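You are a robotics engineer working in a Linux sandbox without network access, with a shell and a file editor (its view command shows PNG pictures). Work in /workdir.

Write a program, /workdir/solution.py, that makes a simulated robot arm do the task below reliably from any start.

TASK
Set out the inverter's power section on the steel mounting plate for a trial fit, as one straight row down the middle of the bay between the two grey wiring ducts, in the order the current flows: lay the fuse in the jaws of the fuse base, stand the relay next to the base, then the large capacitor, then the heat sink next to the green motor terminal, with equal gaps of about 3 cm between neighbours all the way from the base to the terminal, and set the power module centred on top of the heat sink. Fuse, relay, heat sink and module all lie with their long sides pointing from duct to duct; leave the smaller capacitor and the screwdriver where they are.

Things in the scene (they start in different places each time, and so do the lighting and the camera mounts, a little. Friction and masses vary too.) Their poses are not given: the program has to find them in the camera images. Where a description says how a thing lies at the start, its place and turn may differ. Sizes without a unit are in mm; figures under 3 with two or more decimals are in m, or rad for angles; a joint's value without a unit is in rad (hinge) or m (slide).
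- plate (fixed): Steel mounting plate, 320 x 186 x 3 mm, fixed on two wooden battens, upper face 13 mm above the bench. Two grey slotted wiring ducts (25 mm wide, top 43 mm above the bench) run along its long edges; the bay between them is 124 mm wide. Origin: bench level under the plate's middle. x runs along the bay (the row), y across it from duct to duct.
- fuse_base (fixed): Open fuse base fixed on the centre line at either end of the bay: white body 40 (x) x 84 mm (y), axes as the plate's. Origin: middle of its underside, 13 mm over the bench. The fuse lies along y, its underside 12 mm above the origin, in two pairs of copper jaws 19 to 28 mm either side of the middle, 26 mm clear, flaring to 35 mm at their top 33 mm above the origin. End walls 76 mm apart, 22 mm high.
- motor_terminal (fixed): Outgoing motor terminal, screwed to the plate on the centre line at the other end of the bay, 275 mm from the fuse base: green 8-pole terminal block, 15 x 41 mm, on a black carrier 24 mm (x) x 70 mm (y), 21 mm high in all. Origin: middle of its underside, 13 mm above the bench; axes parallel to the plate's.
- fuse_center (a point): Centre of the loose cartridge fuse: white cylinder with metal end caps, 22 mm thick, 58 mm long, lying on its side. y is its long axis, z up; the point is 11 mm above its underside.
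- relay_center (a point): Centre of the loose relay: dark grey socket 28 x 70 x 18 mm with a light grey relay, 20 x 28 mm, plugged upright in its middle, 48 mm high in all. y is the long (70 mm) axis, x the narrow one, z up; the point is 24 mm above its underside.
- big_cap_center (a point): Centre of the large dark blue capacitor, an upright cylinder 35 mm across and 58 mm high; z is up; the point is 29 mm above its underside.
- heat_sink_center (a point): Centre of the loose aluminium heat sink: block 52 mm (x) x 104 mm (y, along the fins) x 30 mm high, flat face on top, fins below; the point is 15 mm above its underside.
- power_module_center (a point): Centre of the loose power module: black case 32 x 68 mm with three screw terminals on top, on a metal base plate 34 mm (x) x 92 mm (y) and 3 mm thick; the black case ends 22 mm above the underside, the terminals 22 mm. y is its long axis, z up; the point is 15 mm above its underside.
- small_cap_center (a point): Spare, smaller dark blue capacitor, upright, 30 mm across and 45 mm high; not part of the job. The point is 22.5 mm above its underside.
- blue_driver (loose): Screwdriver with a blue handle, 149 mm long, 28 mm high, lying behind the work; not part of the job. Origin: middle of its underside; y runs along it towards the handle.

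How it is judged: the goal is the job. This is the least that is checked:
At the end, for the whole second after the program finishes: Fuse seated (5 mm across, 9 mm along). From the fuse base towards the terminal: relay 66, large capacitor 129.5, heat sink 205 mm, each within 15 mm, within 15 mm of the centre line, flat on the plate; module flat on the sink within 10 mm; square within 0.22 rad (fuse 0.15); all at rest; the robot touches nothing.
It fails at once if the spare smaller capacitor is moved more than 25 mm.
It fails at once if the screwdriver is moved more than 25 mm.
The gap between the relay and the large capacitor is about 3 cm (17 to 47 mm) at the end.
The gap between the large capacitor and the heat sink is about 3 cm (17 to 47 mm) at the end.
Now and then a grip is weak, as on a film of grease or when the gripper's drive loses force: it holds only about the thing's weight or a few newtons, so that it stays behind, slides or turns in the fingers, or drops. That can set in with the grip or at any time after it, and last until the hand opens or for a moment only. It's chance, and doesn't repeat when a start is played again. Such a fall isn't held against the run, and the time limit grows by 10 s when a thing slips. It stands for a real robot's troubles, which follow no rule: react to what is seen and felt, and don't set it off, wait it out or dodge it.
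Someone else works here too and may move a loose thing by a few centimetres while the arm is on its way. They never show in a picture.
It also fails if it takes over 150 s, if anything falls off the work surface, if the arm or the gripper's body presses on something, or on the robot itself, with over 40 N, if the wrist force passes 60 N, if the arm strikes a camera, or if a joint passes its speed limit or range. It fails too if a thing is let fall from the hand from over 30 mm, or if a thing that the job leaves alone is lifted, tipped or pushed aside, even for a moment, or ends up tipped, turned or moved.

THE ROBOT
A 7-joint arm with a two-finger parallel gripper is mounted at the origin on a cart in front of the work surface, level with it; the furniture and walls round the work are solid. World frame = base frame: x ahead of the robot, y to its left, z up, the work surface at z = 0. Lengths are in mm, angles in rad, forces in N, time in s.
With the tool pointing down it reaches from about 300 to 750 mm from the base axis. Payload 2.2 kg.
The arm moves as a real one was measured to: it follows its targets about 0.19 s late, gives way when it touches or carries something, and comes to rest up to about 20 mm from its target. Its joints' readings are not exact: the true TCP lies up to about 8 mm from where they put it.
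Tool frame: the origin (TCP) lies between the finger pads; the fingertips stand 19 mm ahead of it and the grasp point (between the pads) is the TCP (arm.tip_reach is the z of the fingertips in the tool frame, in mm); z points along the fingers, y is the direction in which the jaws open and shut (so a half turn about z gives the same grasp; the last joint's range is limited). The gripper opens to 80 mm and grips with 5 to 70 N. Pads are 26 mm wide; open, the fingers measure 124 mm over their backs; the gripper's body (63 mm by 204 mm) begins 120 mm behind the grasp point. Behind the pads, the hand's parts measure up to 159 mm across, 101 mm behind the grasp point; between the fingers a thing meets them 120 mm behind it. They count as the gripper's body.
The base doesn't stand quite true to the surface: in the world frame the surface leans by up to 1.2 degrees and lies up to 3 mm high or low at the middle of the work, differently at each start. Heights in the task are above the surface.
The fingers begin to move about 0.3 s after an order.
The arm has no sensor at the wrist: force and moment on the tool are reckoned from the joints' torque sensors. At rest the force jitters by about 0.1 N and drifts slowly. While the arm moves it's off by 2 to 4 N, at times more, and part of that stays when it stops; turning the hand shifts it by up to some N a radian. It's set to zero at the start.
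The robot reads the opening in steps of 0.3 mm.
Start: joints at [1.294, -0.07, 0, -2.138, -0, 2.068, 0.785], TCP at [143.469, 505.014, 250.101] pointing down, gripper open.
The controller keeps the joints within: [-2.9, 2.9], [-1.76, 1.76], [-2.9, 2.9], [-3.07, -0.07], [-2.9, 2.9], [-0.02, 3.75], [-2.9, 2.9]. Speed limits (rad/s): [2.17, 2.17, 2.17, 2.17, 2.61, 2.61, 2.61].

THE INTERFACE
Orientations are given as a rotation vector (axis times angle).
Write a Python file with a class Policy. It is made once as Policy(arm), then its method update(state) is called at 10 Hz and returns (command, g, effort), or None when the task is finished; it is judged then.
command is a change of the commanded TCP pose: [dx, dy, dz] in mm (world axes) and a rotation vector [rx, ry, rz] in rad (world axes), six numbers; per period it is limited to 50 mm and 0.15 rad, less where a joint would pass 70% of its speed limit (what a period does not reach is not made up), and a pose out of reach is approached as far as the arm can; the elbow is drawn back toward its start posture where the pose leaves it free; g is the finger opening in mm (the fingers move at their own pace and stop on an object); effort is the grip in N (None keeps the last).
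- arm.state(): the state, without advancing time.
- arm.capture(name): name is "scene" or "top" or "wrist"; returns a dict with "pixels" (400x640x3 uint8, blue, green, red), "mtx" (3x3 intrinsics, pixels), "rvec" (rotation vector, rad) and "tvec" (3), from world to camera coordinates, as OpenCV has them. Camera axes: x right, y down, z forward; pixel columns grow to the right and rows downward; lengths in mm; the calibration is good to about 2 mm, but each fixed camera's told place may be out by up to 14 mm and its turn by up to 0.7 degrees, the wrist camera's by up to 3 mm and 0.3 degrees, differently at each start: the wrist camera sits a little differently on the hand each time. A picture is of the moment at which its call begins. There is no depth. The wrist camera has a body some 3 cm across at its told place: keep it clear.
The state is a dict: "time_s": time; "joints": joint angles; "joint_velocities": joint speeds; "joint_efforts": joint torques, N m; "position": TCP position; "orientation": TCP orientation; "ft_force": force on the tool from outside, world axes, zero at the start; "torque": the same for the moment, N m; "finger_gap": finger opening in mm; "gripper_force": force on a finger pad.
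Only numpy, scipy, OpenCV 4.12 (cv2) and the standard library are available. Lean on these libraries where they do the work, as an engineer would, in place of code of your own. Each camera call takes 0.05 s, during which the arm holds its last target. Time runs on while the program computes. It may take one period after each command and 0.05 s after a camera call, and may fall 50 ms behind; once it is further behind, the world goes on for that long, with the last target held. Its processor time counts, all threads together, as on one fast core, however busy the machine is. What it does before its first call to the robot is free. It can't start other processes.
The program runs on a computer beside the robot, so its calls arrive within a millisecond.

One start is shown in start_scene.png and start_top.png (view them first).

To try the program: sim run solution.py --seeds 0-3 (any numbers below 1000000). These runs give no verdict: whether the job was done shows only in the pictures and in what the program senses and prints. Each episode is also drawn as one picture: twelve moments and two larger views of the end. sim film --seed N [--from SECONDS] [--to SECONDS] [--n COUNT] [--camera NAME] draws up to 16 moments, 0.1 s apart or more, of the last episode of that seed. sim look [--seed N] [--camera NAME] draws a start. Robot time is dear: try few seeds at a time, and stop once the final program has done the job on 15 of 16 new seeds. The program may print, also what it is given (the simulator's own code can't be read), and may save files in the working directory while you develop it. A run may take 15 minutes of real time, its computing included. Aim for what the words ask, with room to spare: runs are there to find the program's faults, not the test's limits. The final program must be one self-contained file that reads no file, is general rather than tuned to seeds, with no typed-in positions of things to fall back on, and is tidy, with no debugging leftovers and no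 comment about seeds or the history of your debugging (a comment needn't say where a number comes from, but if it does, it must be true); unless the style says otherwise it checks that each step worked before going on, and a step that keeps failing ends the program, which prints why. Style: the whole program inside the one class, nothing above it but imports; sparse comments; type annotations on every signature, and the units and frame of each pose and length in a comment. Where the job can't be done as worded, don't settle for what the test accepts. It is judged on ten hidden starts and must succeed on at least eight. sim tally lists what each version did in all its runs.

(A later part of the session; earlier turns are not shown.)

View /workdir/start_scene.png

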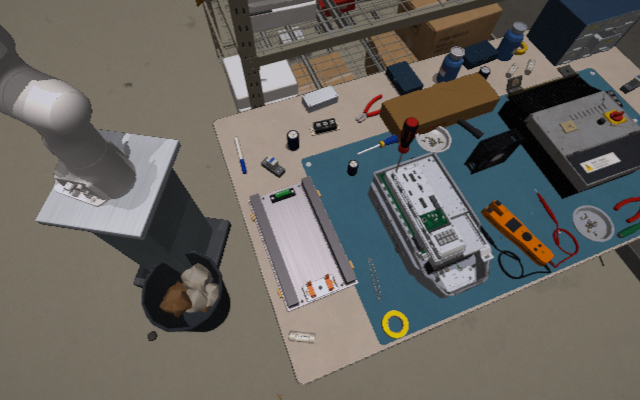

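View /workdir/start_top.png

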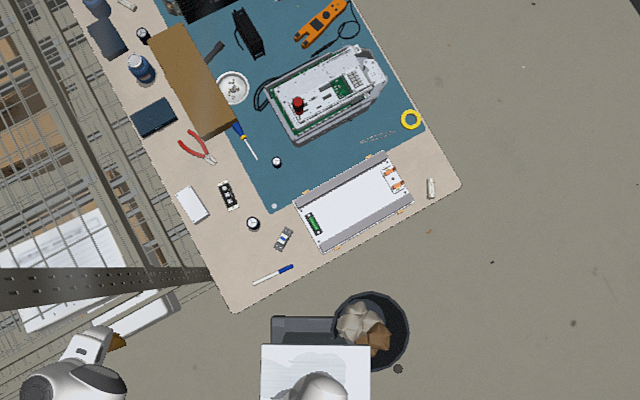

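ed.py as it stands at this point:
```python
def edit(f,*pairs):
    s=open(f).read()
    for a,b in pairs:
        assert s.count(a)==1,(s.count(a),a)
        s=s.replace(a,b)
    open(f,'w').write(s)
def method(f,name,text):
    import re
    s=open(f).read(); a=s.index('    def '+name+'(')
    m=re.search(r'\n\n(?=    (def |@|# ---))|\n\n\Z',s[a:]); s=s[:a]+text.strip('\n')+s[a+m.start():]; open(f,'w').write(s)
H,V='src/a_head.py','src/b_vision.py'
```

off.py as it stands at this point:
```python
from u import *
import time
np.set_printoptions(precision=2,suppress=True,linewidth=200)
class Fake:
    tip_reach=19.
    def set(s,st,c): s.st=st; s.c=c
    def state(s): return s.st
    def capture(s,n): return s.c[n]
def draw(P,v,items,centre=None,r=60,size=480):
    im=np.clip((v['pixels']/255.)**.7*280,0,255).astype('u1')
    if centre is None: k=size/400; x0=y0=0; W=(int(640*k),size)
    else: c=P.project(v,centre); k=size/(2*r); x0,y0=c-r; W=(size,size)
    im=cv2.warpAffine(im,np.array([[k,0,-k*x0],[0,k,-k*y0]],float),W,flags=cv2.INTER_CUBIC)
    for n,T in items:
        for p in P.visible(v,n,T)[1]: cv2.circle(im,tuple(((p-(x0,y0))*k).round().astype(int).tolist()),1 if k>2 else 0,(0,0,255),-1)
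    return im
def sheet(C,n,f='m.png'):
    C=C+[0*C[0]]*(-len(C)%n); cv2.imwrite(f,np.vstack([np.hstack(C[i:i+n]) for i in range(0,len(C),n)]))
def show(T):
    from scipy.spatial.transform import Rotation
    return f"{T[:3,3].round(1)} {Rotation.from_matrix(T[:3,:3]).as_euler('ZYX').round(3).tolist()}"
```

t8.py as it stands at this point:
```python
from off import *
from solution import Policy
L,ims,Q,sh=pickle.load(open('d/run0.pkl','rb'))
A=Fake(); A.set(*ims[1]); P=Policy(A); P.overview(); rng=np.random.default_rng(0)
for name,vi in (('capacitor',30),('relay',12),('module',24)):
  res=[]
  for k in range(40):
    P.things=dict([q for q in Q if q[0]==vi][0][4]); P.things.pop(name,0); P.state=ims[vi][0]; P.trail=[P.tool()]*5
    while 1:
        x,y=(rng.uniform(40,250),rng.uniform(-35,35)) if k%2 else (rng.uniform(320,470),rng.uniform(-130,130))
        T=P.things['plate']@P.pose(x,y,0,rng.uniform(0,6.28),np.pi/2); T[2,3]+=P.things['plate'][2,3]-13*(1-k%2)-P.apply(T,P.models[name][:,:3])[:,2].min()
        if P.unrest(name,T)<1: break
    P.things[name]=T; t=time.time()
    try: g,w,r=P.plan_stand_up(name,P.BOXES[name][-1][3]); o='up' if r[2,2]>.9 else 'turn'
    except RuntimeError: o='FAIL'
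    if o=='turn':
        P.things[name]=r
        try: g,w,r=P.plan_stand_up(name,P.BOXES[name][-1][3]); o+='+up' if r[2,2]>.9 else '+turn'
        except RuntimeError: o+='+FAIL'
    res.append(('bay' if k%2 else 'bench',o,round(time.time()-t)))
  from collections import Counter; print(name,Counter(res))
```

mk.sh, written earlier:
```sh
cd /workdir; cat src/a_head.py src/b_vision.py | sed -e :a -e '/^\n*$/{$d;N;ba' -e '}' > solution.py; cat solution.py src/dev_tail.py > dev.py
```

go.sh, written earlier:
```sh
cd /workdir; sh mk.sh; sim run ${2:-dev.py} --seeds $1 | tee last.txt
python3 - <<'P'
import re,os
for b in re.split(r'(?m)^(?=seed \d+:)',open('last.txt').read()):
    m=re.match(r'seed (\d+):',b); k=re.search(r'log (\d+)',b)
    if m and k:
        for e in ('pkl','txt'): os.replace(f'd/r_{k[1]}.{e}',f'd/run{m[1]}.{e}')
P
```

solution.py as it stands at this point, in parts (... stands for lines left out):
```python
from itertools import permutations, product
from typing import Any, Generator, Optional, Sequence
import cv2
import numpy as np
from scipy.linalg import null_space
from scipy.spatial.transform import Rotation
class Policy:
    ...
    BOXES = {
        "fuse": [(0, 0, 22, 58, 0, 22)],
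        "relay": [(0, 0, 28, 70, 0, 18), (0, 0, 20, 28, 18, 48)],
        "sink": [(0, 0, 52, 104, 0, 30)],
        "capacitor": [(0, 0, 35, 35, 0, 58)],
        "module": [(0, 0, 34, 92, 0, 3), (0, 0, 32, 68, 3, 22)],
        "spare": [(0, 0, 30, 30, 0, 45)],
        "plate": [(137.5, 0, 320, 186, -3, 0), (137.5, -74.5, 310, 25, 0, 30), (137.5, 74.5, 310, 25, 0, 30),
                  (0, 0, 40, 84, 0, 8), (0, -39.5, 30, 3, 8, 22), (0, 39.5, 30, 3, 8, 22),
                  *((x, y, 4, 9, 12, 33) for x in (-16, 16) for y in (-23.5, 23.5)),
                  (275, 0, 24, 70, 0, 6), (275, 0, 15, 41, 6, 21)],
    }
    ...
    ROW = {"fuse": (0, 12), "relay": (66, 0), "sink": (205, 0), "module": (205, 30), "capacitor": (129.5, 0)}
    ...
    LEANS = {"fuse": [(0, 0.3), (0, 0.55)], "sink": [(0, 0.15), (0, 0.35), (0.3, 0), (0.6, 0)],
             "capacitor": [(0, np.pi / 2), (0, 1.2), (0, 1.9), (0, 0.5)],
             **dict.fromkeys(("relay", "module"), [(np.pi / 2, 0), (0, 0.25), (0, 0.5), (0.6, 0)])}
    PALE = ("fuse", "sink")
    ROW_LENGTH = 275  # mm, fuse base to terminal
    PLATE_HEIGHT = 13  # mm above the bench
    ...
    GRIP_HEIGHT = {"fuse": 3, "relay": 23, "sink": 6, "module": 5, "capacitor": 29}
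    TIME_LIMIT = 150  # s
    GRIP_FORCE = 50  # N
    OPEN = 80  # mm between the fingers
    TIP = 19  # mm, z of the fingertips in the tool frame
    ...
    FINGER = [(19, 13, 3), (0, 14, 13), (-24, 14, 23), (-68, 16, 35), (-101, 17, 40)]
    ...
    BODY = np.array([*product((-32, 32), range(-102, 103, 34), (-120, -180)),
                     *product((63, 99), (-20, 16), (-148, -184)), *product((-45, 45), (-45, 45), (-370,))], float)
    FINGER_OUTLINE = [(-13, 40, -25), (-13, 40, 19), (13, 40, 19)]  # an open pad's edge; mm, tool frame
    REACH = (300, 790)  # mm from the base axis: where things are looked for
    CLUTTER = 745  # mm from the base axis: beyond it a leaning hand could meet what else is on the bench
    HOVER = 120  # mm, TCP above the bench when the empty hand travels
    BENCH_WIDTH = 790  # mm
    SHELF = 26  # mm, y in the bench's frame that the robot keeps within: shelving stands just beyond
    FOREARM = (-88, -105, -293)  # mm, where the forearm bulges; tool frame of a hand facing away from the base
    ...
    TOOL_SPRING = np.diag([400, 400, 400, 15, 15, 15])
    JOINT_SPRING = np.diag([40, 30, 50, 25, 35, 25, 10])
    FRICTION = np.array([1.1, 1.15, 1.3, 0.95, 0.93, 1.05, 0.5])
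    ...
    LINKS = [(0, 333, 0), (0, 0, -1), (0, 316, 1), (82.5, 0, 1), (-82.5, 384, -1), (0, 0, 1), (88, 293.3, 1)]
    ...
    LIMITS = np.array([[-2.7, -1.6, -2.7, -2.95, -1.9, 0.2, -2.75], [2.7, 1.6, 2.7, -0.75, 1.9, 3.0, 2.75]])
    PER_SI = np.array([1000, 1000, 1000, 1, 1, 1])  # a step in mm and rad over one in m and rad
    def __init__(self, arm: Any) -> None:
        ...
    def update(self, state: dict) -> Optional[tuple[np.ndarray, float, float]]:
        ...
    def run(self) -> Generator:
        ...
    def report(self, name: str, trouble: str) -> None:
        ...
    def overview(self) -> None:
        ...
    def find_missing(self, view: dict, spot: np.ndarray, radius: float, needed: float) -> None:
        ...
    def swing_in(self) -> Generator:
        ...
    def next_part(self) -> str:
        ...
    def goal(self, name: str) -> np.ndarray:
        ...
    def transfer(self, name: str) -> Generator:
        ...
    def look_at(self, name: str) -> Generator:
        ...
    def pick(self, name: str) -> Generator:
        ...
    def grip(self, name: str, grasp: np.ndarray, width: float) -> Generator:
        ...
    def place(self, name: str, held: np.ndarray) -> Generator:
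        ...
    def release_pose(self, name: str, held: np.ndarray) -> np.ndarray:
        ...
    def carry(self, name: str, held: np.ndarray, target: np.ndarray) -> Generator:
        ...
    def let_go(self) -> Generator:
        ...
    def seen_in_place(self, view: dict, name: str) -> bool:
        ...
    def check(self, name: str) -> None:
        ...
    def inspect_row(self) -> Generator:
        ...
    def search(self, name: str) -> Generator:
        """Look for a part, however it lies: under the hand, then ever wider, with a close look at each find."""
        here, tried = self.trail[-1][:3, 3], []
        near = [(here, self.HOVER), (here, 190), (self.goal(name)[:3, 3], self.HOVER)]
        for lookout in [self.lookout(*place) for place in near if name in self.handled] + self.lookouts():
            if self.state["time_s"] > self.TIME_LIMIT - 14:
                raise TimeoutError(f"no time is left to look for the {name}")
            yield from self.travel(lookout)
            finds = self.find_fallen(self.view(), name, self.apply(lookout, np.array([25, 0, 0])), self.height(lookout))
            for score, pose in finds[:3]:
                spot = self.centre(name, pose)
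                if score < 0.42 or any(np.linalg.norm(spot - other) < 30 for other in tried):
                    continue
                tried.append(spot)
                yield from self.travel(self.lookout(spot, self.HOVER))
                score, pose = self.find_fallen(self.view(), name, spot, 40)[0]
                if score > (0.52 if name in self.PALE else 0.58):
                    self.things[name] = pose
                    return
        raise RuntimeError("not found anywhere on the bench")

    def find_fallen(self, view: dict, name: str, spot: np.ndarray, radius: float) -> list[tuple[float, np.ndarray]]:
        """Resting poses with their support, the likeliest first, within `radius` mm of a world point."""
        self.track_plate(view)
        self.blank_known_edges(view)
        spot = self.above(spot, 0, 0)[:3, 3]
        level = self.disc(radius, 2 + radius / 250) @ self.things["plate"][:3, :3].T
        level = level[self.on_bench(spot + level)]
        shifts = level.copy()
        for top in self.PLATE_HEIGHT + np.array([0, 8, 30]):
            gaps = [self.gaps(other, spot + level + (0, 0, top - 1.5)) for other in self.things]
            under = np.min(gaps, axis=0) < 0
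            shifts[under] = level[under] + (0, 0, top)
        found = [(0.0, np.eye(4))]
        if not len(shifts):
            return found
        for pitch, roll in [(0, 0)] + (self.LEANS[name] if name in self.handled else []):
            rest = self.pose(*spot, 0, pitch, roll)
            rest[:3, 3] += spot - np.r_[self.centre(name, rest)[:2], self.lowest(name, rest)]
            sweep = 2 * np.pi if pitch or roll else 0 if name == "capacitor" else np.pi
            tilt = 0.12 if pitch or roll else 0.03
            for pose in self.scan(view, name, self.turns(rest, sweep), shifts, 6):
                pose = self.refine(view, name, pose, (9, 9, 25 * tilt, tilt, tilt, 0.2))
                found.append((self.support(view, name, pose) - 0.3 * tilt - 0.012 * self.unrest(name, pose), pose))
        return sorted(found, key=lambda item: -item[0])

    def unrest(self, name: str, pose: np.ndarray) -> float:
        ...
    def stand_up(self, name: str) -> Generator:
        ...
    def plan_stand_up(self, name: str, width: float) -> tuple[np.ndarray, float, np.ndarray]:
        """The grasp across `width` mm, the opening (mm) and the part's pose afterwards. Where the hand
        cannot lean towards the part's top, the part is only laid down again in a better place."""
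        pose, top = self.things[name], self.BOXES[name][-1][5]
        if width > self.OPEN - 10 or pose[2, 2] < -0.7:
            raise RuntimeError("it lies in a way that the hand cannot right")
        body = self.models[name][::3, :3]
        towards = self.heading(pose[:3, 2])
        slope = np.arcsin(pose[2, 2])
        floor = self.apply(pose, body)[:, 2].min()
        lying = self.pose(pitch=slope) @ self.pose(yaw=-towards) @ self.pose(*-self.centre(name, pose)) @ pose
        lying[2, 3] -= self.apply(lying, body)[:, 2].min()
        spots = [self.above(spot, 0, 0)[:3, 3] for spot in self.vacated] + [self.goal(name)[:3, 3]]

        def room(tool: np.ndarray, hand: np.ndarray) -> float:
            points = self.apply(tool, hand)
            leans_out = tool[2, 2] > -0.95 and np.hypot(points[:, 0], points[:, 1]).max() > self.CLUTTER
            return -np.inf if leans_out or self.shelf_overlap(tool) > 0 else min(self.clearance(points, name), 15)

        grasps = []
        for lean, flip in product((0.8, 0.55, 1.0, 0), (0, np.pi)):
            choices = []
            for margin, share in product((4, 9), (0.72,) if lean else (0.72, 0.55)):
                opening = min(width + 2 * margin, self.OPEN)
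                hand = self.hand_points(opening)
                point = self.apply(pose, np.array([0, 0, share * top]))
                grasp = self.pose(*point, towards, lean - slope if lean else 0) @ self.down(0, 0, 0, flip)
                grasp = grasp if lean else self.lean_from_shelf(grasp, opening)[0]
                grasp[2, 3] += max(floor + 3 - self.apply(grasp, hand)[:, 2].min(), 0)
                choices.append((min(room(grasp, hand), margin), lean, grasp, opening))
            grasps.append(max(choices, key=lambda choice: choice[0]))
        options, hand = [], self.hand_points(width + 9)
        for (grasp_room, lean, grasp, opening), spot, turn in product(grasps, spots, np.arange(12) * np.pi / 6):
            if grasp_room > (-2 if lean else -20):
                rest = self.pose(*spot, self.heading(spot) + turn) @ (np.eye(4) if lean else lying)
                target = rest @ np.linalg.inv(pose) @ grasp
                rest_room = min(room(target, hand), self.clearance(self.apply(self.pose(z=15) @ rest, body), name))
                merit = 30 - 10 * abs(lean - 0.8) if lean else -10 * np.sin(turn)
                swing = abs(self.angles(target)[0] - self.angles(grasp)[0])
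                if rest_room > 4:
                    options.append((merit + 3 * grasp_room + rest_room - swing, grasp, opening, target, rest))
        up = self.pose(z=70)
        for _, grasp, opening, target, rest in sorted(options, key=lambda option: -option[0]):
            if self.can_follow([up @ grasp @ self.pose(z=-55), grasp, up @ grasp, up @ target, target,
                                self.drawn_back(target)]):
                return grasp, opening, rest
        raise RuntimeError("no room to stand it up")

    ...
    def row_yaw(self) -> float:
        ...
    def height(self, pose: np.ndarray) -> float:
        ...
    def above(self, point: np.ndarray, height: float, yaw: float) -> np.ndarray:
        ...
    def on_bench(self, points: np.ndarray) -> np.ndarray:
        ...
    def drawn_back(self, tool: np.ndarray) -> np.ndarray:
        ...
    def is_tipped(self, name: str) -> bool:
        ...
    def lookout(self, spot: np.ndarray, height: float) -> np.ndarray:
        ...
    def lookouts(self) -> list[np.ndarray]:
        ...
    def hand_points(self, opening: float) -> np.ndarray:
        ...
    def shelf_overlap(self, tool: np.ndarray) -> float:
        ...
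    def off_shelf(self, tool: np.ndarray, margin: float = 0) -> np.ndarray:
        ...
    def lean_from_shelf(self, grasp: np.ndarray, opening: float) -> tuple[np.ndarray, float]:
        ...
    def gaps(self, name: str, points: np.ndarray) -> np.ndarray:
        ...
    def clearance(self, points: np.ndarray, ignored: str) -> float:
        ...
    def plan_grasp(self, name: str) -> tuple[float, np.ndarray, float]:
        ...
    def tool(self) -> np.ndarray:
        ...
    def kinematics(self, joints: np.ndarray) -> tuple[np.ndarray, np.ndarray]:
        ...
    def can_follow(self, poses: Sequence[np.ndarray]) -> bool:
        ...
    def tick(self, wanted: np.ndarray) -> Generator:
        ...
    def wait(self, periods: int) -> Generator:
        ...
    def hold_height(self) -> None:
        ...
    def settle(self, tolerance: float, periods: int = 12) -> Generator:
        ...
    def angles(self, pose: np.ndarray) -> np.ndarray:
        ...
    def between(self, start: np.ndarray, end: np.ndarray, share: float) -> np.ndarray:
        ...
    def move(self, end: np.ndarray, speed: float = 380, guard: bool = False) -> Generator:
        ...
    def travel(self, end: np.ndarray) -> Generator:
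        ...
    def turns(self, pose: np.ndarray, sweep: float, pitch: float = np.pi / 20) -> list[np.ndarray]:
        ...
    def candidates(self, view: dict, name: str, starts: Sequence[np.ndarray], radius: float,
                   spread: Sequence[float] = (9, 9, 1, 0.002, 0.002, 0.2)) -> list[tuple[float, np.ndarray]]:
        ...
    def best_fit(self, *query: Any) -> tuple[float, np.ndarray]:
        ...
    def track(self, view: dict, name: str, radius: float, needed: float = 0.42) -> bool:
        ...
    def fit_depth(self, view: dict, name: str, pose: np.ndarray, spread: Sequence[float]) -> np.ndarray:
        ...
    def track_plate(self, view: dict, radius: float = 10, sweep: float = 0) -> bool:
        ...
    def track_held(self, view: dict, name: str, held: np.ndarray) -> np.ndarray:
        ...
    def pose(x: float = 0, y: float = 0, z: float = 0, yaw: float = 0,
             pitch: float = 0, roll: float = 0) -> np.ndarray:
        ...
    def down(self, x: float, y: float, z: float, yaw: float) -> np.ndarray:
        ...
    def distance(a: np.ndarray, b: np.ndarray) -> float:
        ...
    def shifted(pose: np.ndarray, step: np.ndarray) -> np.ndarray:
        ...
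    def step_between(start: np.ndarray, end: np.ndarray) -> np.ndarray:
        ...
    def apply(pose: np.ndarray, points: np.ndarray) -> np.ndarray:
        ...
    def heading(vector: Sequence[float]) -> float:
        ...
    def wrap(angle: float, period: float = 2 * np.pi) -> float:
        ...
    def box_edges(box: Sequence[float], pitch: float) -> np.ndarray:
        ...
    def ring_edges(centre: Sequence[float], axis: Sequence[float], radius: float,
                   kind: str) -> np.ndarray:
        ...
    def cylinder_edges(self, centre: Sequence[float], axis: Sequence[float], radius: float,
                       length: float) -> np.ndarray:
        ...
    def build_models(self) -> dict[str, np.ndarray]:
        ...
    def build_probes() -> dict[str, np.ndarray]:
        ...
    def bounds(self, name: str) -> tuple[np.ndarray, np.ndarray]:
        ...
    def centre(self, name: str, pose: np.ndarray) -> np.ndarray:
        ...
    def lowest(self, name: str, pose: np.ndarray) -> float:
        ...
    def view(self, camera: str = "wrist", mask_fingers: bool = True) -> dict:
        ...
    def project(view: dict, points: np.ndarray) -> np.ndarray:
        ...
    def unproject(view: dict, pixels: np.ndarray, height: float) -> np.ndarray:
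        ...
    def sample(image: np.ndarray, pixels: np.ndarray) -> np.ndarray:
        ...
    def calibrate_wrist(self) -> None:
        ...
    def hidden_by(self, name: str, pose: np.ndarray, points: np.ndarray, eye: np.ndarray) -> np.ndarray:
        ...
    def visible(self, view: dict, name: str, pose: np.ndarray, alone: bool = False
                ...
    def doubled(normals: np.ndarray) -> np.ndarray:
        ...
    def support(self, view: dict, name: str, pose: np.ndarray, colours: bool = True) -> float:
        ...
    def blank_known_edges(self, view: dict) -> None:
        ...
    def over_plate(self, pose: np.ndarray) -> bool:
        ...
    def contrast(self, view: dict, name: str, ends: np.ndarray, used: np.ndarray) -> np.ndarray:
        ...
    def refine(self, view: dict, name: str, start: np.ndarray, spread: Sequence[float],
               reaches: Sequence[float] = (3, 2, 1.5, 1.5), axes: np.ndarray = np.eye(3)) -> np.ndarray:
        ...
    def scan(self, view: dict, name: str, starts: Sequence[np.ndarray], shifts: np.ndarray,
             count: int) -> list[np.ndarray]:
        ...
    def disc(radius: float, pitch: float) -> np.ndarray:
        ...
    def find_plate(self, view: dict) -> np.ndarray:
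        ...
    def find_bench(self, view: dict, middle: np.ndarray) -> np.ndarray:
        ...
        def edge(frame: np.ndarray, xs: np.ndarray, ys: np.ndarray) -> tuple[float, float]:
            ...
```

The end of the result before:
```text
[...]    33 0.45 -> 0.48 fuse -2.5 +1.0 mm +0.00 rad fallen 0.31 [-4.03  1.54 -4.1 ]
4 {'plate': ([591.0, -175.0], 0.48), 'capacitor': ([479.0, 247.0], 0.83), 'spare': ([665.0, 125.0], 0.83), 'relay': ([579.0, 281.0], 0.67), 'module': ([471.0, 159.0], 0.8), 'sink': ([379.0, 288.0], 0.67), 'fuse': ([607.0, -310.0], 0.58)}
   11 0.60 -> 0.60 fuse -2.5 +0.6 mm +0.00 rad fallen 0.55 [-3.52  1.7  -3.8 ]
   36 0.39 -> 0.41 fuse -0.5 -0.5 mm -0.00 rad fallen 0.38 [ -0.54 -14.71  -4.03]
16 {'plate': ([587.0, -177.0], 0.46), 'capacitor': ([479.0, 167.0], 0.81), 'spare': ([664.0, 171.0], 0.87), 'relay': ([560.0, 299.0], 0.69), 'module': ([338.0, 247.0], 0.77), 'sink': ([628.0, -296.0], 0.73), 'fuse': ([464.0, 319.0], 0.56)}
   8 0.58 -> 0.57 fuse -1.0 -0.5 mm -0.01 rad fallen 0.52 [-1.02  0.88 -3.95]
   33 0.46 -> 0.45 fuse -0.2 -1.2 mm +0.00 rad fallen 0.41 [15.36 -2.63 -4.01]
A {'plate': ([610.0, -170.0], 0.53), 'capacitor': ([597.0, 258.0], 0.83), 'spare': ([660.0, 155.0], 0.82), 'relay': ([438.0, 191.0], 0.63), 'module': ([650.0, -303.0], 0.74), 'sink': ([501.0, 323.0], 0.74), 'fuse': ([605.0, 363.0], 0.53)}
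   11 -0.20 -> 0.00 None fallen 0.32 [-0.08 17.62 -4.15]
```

```bash
cd /workdir && export OMP_NUM_THREADS=1 && python3 - <<'E'
from ed import *
edit(H,("if score > (0.52 if name in self.PALE else 0.58):","if score + 0.1 * (self.distance(pose, self.goal(name)) < 35) > (0.52 if name in self.PALE else 0.58):"),
("""        for top in self.PLATE_HEIGHT + np.array([0, 8, 30]):
            gaps = [self.gaps(other, spot + level + (0, 0, top - 1.5)) for other in self.things]""",
"""        for inside, top in self.PLATE_HEIGHT + np.array([(-2, 0), (6, 12), (28, 30)]):
            gaps = [self.gaps(other, spot + level + (0, 0, inside)) for other in self.things]"""))
E
sh mk.sh; cat > t8.py <<'E'
from off import *
from solution import Policy
from collections import Counter
import sys
for run in ('0','100'):
 L,ims,Q,sh=pickle.load(open(f'd/run{run}.pkl','rb'))
 A=Fake(); A.set(*ims[1]); P=Policy(A); P.overview(); rng=np.random.default_rng(0); P.vacated=[P.things[n][:3,3] for n in P.ROW]
 cf=P.can_follow; N=[]
 def c2(p): o=cf(p); N.append((p[1][2,2]>-.9,o)); return o
 P.can_follow=c2
 for name in ('capacitor','relay'):
  res=[]; vi=[q[0] for q in Q if q[1]==name and q[2]==-1][0]
  for k in range(16):
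    P.things=dict([q for q in Q if q[0]==vi][0][4]); P.things.pop(name,0); P.state=ims[vi][0]; P.trail=[P.tool()]*5
    while 1:
        x,y=(rng.uniform(40,250),rng.uniform(-35,35)) if k%2 else (137+rng.choice([-1,1])*rng.uniform(180,330),rng.uniform(-130,130))
        T=P.things['plate']@P.pose(x,y,0,rng.uniform(0,6.28),np.pi/2); T[2,3]+=P.above(T[:3,3],13*(k%2),0)[2,3]-P.lowest(name,T)
        if P.unrest(name,T)<1 and P.on_bench(T[None,:3,3])[0]: break
    P.things[name]=T; t=time.time(); N.clear()
    try: g,w,r=P.plan_stand_up(name,P.BOXES[name][-1][3]); o='up' if r[2,2]>.9 else 'turn'
    except RuntimeError: o='FAIL'
    if o=='turn':
        P.things[name]=r0=r; N.clear()
        try: g,w,r=P.plan_stand_up(name,P.BOXES[name][-1][3]); o+='+up' if r[2,2]>.9 else '+turn'
        except RuntimeError: o+='+FAIL'
        if o!='turn+up': print('  ',P.centre(name,r0),'dir %.2f'%P.wrap(P.heading(r0[:3,2])-P.heading(r0[:3,3])),Counter(N))
    res.append(('bay' if k%2 else 'bench',o,round(time.time()-t)))
  print(run,name,Counter(res))
E
python3 t8.py
```

```text
   [576.4  286.31  26.32] dir -1.62 Counter({(np.False_, True): 1})
   [576.4  286.31  26.32] dir -1.62 Counter({(np.False_, True): 1})
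   [629.52 351.6   26.9 ] dir -1.61 Counter({(np.False_, True): 1})
   [576.4  286.31  26.32] dir -1.62 Counter({(np.False_, True): 1})
   [629.52 351.6   26.9 ] dir -1.61 Counter({(np.False_, True): 1})
   [629.52 351.6   26.9 ] dir -1.61 Counter({(np.False_, True): 1})
   [629.52 351.6   26.9 ] dir -1.61 Counter({(np.False_, True): 1})
   [629.52 351.6   26.9 ] dir -1.61 Counter({(np.False_, True): 1})
   [629.52 351.6   26.9 ] dir -1.61 Counter({(np.False_, True): 1})
   [576.4  286.31  26.32] dir -1.62 Counter({(np.False_, True): 1})
   [576.4  286.31  26.32] dir -1.62 Counter({(np.False_, True): 1})
   [576.4  286.31  26.32] dir -1.62 Counter({(np.False_, True): 1})
0 capacitor Counter({('bay', 'turn+turn', 0): 6, ('bench', 'turn+turn', 0): 5, ('bench', 'up', 1): 1, ('bench', 'FAIL', 1): 1, ('bench', 'turn+turn', 1): 1, ('bay', 'up', 1): 1, ('bay', 'up', 0): 1})
   [576.4  286.31  20.48] dir -1.61 Counter({(np.False_, True): 1})
   [576.4  286.31  20.49] dir -1.61 Counter({(np.False_, True): 1})
   [576.4  286.31  20.39] dir -1.61 Counter({(np.False_, True): 1})
   [576.4  286.31  20.48] dir -1.61 Counter({(np.False_, True): 1})
0 relay Counter({('bench', 'turn+up', 1): 7, ('bay', 'turn+turn', 0): 3, ('bay', 'up', 0): 3, ('bay', 'up', 1): 2, ('bench', 'turn+turn', 0): 1})
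   [ 652.09 -235.12   18.1 ] dir -1.61 Counter({(np.False_, True): 1})
   [616.25 253.45  19.24] dir -1.61 Counter({(np.False_, True): 1})
   [ 652.09 -235.12   18.1 ] dir -1.61 Counter({(np.False_, True): 1})
   [ 652.09 -235.12   18.1 ] dir -1.61 Counter({(np.False_, True): 1})
   [616.25 253.45  19.24] dir -1.61 Counter({(np.False_, True): 1})
   [ 652.09 -235.12   18.1 ] dir -1.61 Counter({(np.False_, True): 1})
   [ 652.09 -235.12   18.1 ] dir -1.61 Counter({(np.False_, True): 1})
100 capacitor Counter({('bench', 'turn+up', 1): 3, ('bay', 'turn+up', 1): 3, ('bench', 'turn+turn', 0): 3, ('bay', 'turn+turn', 0): 3, ('bay', 'up', 1): 1, ('bench', 'turn+turn', 2): 1, ('bay', 'up', 0): 1, ('bench', 'FAIL', 1): 1})
   [616.25 253.45  19.88] dir -1.61 Counter({(np.False_, True): 1})
   [616.25 253.45  19.88] dir -1.61 Counter({(np.False_, True): 1})
   [616.25 253.45  19.88] dir -1.61 Counter({(np.False_, True): 1})
   [616.25 253.45  19.91] dir -1.61 Counter({(np.False_, True): 1})
   [ 652.09 -235.12   13.74] dir -1.61 Counter({(np.False_, True): 1})
   [ 652.09 -235.12   13.74] dir -1.61 Counter({(np.False_, True): 1})
   [ 652.09 -235.12   13.41] dir -1.61 Counter({(np.False_, True): 1})
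   [616.25 253.45  19.72] dir -1.61 Counter({(np.False_, True): 1})
   [616.25 253.45  19.71] dir -1.61 Counter({(np.False_, True): 1})
   [ 652.09 -235.12   13.93] dir -1.61 Counter({(np.False_, True): 1})
   [616.25 253.45  19.36] dir -1.61 Counter({(np.False_, True): 1})
   [ 652.09 -235.12   13.98] dir -1.61 Counter({(np.False_, True): 1})
100 relay Counter({('bench', 'turn+turn', 0): 5, ('bay', 'turn+turn', 0): 4, ('bench', 'turn+turn', 1): 2, ('bay', 'up', 0): 2, ('bench', 'up', 1): 1, ('bay', 'turn+turn', 1): 1, ('bay', 'up', 1): 1})
```

```bash
cd /workdir && export OMP_NUM_THREADS=1 && python3 - <<'E'
from ed import *
edit(H,("""                merit = 30 - 10 * abs(lean - 0.8) if lean else -10 * np.sin(turn)
""","""                handy = -10 * np.sin(turn) - abs(np.linalg.norm(spot) - 500) / 8
                merit = 30 - 10 * abs(lean - 0.8) if lean else handy
"""),
("floor = self.apply(pose, body)[:, 2].min()","floor = self.lowest(name, pose)"),
("lying[2, 3] -= self.apply(lying, body)[:, 2].min()","lying[2, 3] -= self.lowest(name, lying)"))
E
sh mk.sh; python3 t8.py; cat src/hook.py
```

```text
0 capacitor Counter({('bay', 'turn+up', 1): 6, ('bench', 'turn+up', 1): 5, ('bay', 'up', 1): 2, ('bench', 'up', 1): 1, ('bench', 'FAIL', 1): 1, ('bench', 'turn+up', 2): 1})
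0 relay Counter({('bench', 'turn+up', 1): 8, ('bay', 'turn+up', 1): 3, ('bay', 'up', 0): 3, ('bay', 'up', 1): 2})
100 capacitor Counter({('bench', 'turn+up', 1): 6, ('bay', 'turn+up', 1): 6, ('bay', 'up', 1): 1, ('bench', 'turn+up', 2): 1, ('bay', 'up', 0): 1, ('bench', 'FAIL', 1): 1})
   [616.25 253.45  19.88] dir -1.61 Counter({(np.False_, True): 1})
   [616.25 253.45  19.88] dir -1.61 Counter({(np.False_, True): 1})
   [616.25 253.45  19.88] dir -1.61 Counter({(np.False_, True): 1})
   [616.25 253.45  19.91] dir -1.61 Counter({(np.False_, True): 1})
   [616.25 253.45  19.64] dir -1.61 Counter({(np.False_, True): 1})
   [616.25 253.45  19.65] dir -1.61 Counter({(np.False_, True): 1})
   [616.25 253.45  19.32] dir -1.61 Counter({(np.False_, True): 1})
   [616.25 253.45  19.72] dir -1.61 Counter({(np.False_, True): 1})
   [616.25 253.45  19.71] dir -1.61 Counter({(np.False_, True): 1})
   [616.25 253.45  19.84] dir -1.61 Counter({(np.False_, True): 1})
   [616.25 253.45  19.36] dir -1.61 Counter({(np.False_, True): 1})
   [616.25 253.45  19.89] dir -1.61 Counter({(np.False_, True): 1})
100 relay Counter({('bench', 'turn+turn', 0): 5, ('bay', 'turn+turn', 0): 4, ('bench', 'turn+turn', 1): 2, ('bay', 'up', 0): 2, ('bench', 'up', 1): 1, ('bay', 'turn+turn', 1): 1, ('bay', 'up', 1): 1})

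_Dev=Policy
class Policy(_Dev):
    done=()
    def place(s,name,held):
        if name in MESS and name not in s.done:
            s.done+=(name,); dx,dy,yaw,pitch,roll,z=MESS[name]
            T=s.release_pose(name,held); T=T@s.pose(dx,dy,0,yaw)@s.pose(pitch=pitch,roll=roll)
            T[2,3]+=s.things['plate'][2,3]+z-s.apply(T@held,s.models[name][:,:3])[:,2].min()
            assert s.can_follow([s.pose(z=60)@T,T])
            yield from s.carry(name,held,T); yield from s.move(T,80,guard=True); yield from s.wait(3)
            s.holding=s.closed=False; s.opening=s.state["finger_gap"]+30; yield from s.wait(9)
            yield from s.move(s.pose(z=50)@T@s.pose(z=-25),150)
            raise RuntimeError('TEST upset')
        yield from super().place(name,held)
```

```bash
cd /workdir && export OMP_NUM_THREADS=1 && python3 - <<'E'
from ed import *
edit(H,("""        spots = [self.above(spot, 0, 0)[:3, 3] for spot in self.vacated] + [self.goal(name)[:3, 3]]
""","""        spots = [self.above(spot, 0, 0)[:3, 3] for spot in self.vacated]
        spots += [self.goal(part)[:3, 3] for part in (name, "capacitor")]
"""))
E
sh mk.sh; cat > src/hook3.py <<'E'

_Dev=Policy
class Policy(_Dev):
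    done=()
    def place(s,name,held):
        if name in MESS and name not in s.done:
            s.done+=(name,); ax=s.things['plate'][:3,0]
            if name=='capacitor':
                A=s.pose(z=20)@s.trail[-1]; d=np.r_[s.vacated[int(np.argsort([np.linalg.norm(v-A[:3,3]) for v in s.vacated])[1])][:2]-A[:2,3],0]; d/=np.linalg.norm(d)
                yield from s.move(A,100)
            else:
                A=s.pose(*(ax*(MESS[name]-s.ROW[name][0])+(0,0,20-s.ROW[name][1])))@s.release_pose(name,held); d=-ax
                yield from s.carry(name,held,A); yield from s.move(A,80,guard=True)
            yield from s.wait(3); s.holding=s.closed=False
            for k,st in enumerate(s.move(s.pose(*(d*80+(0,0,6)))@A,380)):
                if k==1: s.opening=s.state["finger_gap"]+12
                yield st
            raise RuntimeError('TEST drop')
        yield from super().place(name,held)
E
(cat dev.py; echo "MESS={'relay':200}"; cat src/hook3.py) > dev2.py; sh go.sh 100 dev2.py;  (cat dev.py; echo "MESS={'capacitor':0}"; cat src/hook3.py) > dev2.py; sh go.sh 102 dev2.py
```

```text
seed 100: ran (93.57 s, 3.97 s of it while the program computed)
  peaks (forces smoothed over 0.04 s; joint_speed as a share of its limit): {'wrist_N': 8.32, 'joint_speed': 0.5}
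  printed:
    log 222342
    32 s, relay: TEST drop.
    Done. Seen off the goal, along and across the row: capacitor +0.6 -0.1 mm +0.00 rad, module +2.2 +2.5 mm -0.00 rad, sink -0.7 -2.6 mm -0.00 rad, relay +0.4 -0.4 mm -0.00 rad, fuse -0.2 +2.3 mm -0.03 rad
    log 222342
seed 100 drawn, picture: /workdir/pics/film_19_100.png
1 run
seed 102: ran (86.17 s, 3.77 s of it while the program computed)
  peaks (forces smoothed over 0.04 s; joint_speed as a share of its limit): {'wrist_N': 8.47, 'joint_speed': 0.53}; upsets: ['relay was moved 26 mm at 4.8 s']
  printed:
    log 656873
    68 s, capacitor: TEST drop.
    Done. Seen off the goal, along and across the row: capacitor +0.4 +0.4 mm +0.00 rad, module -0.3 -1.6 mm -0.00 rad, sink +0.6 +0.5 mm +0.00 rad, relay -0.3 -1.3 mm +0.00 rad, fuse -0.2 -2.4 mm -0.05 rad
    log 656873
seed 102 drawn, picture: /workdir/pics/film_20_102.png
1 run
```

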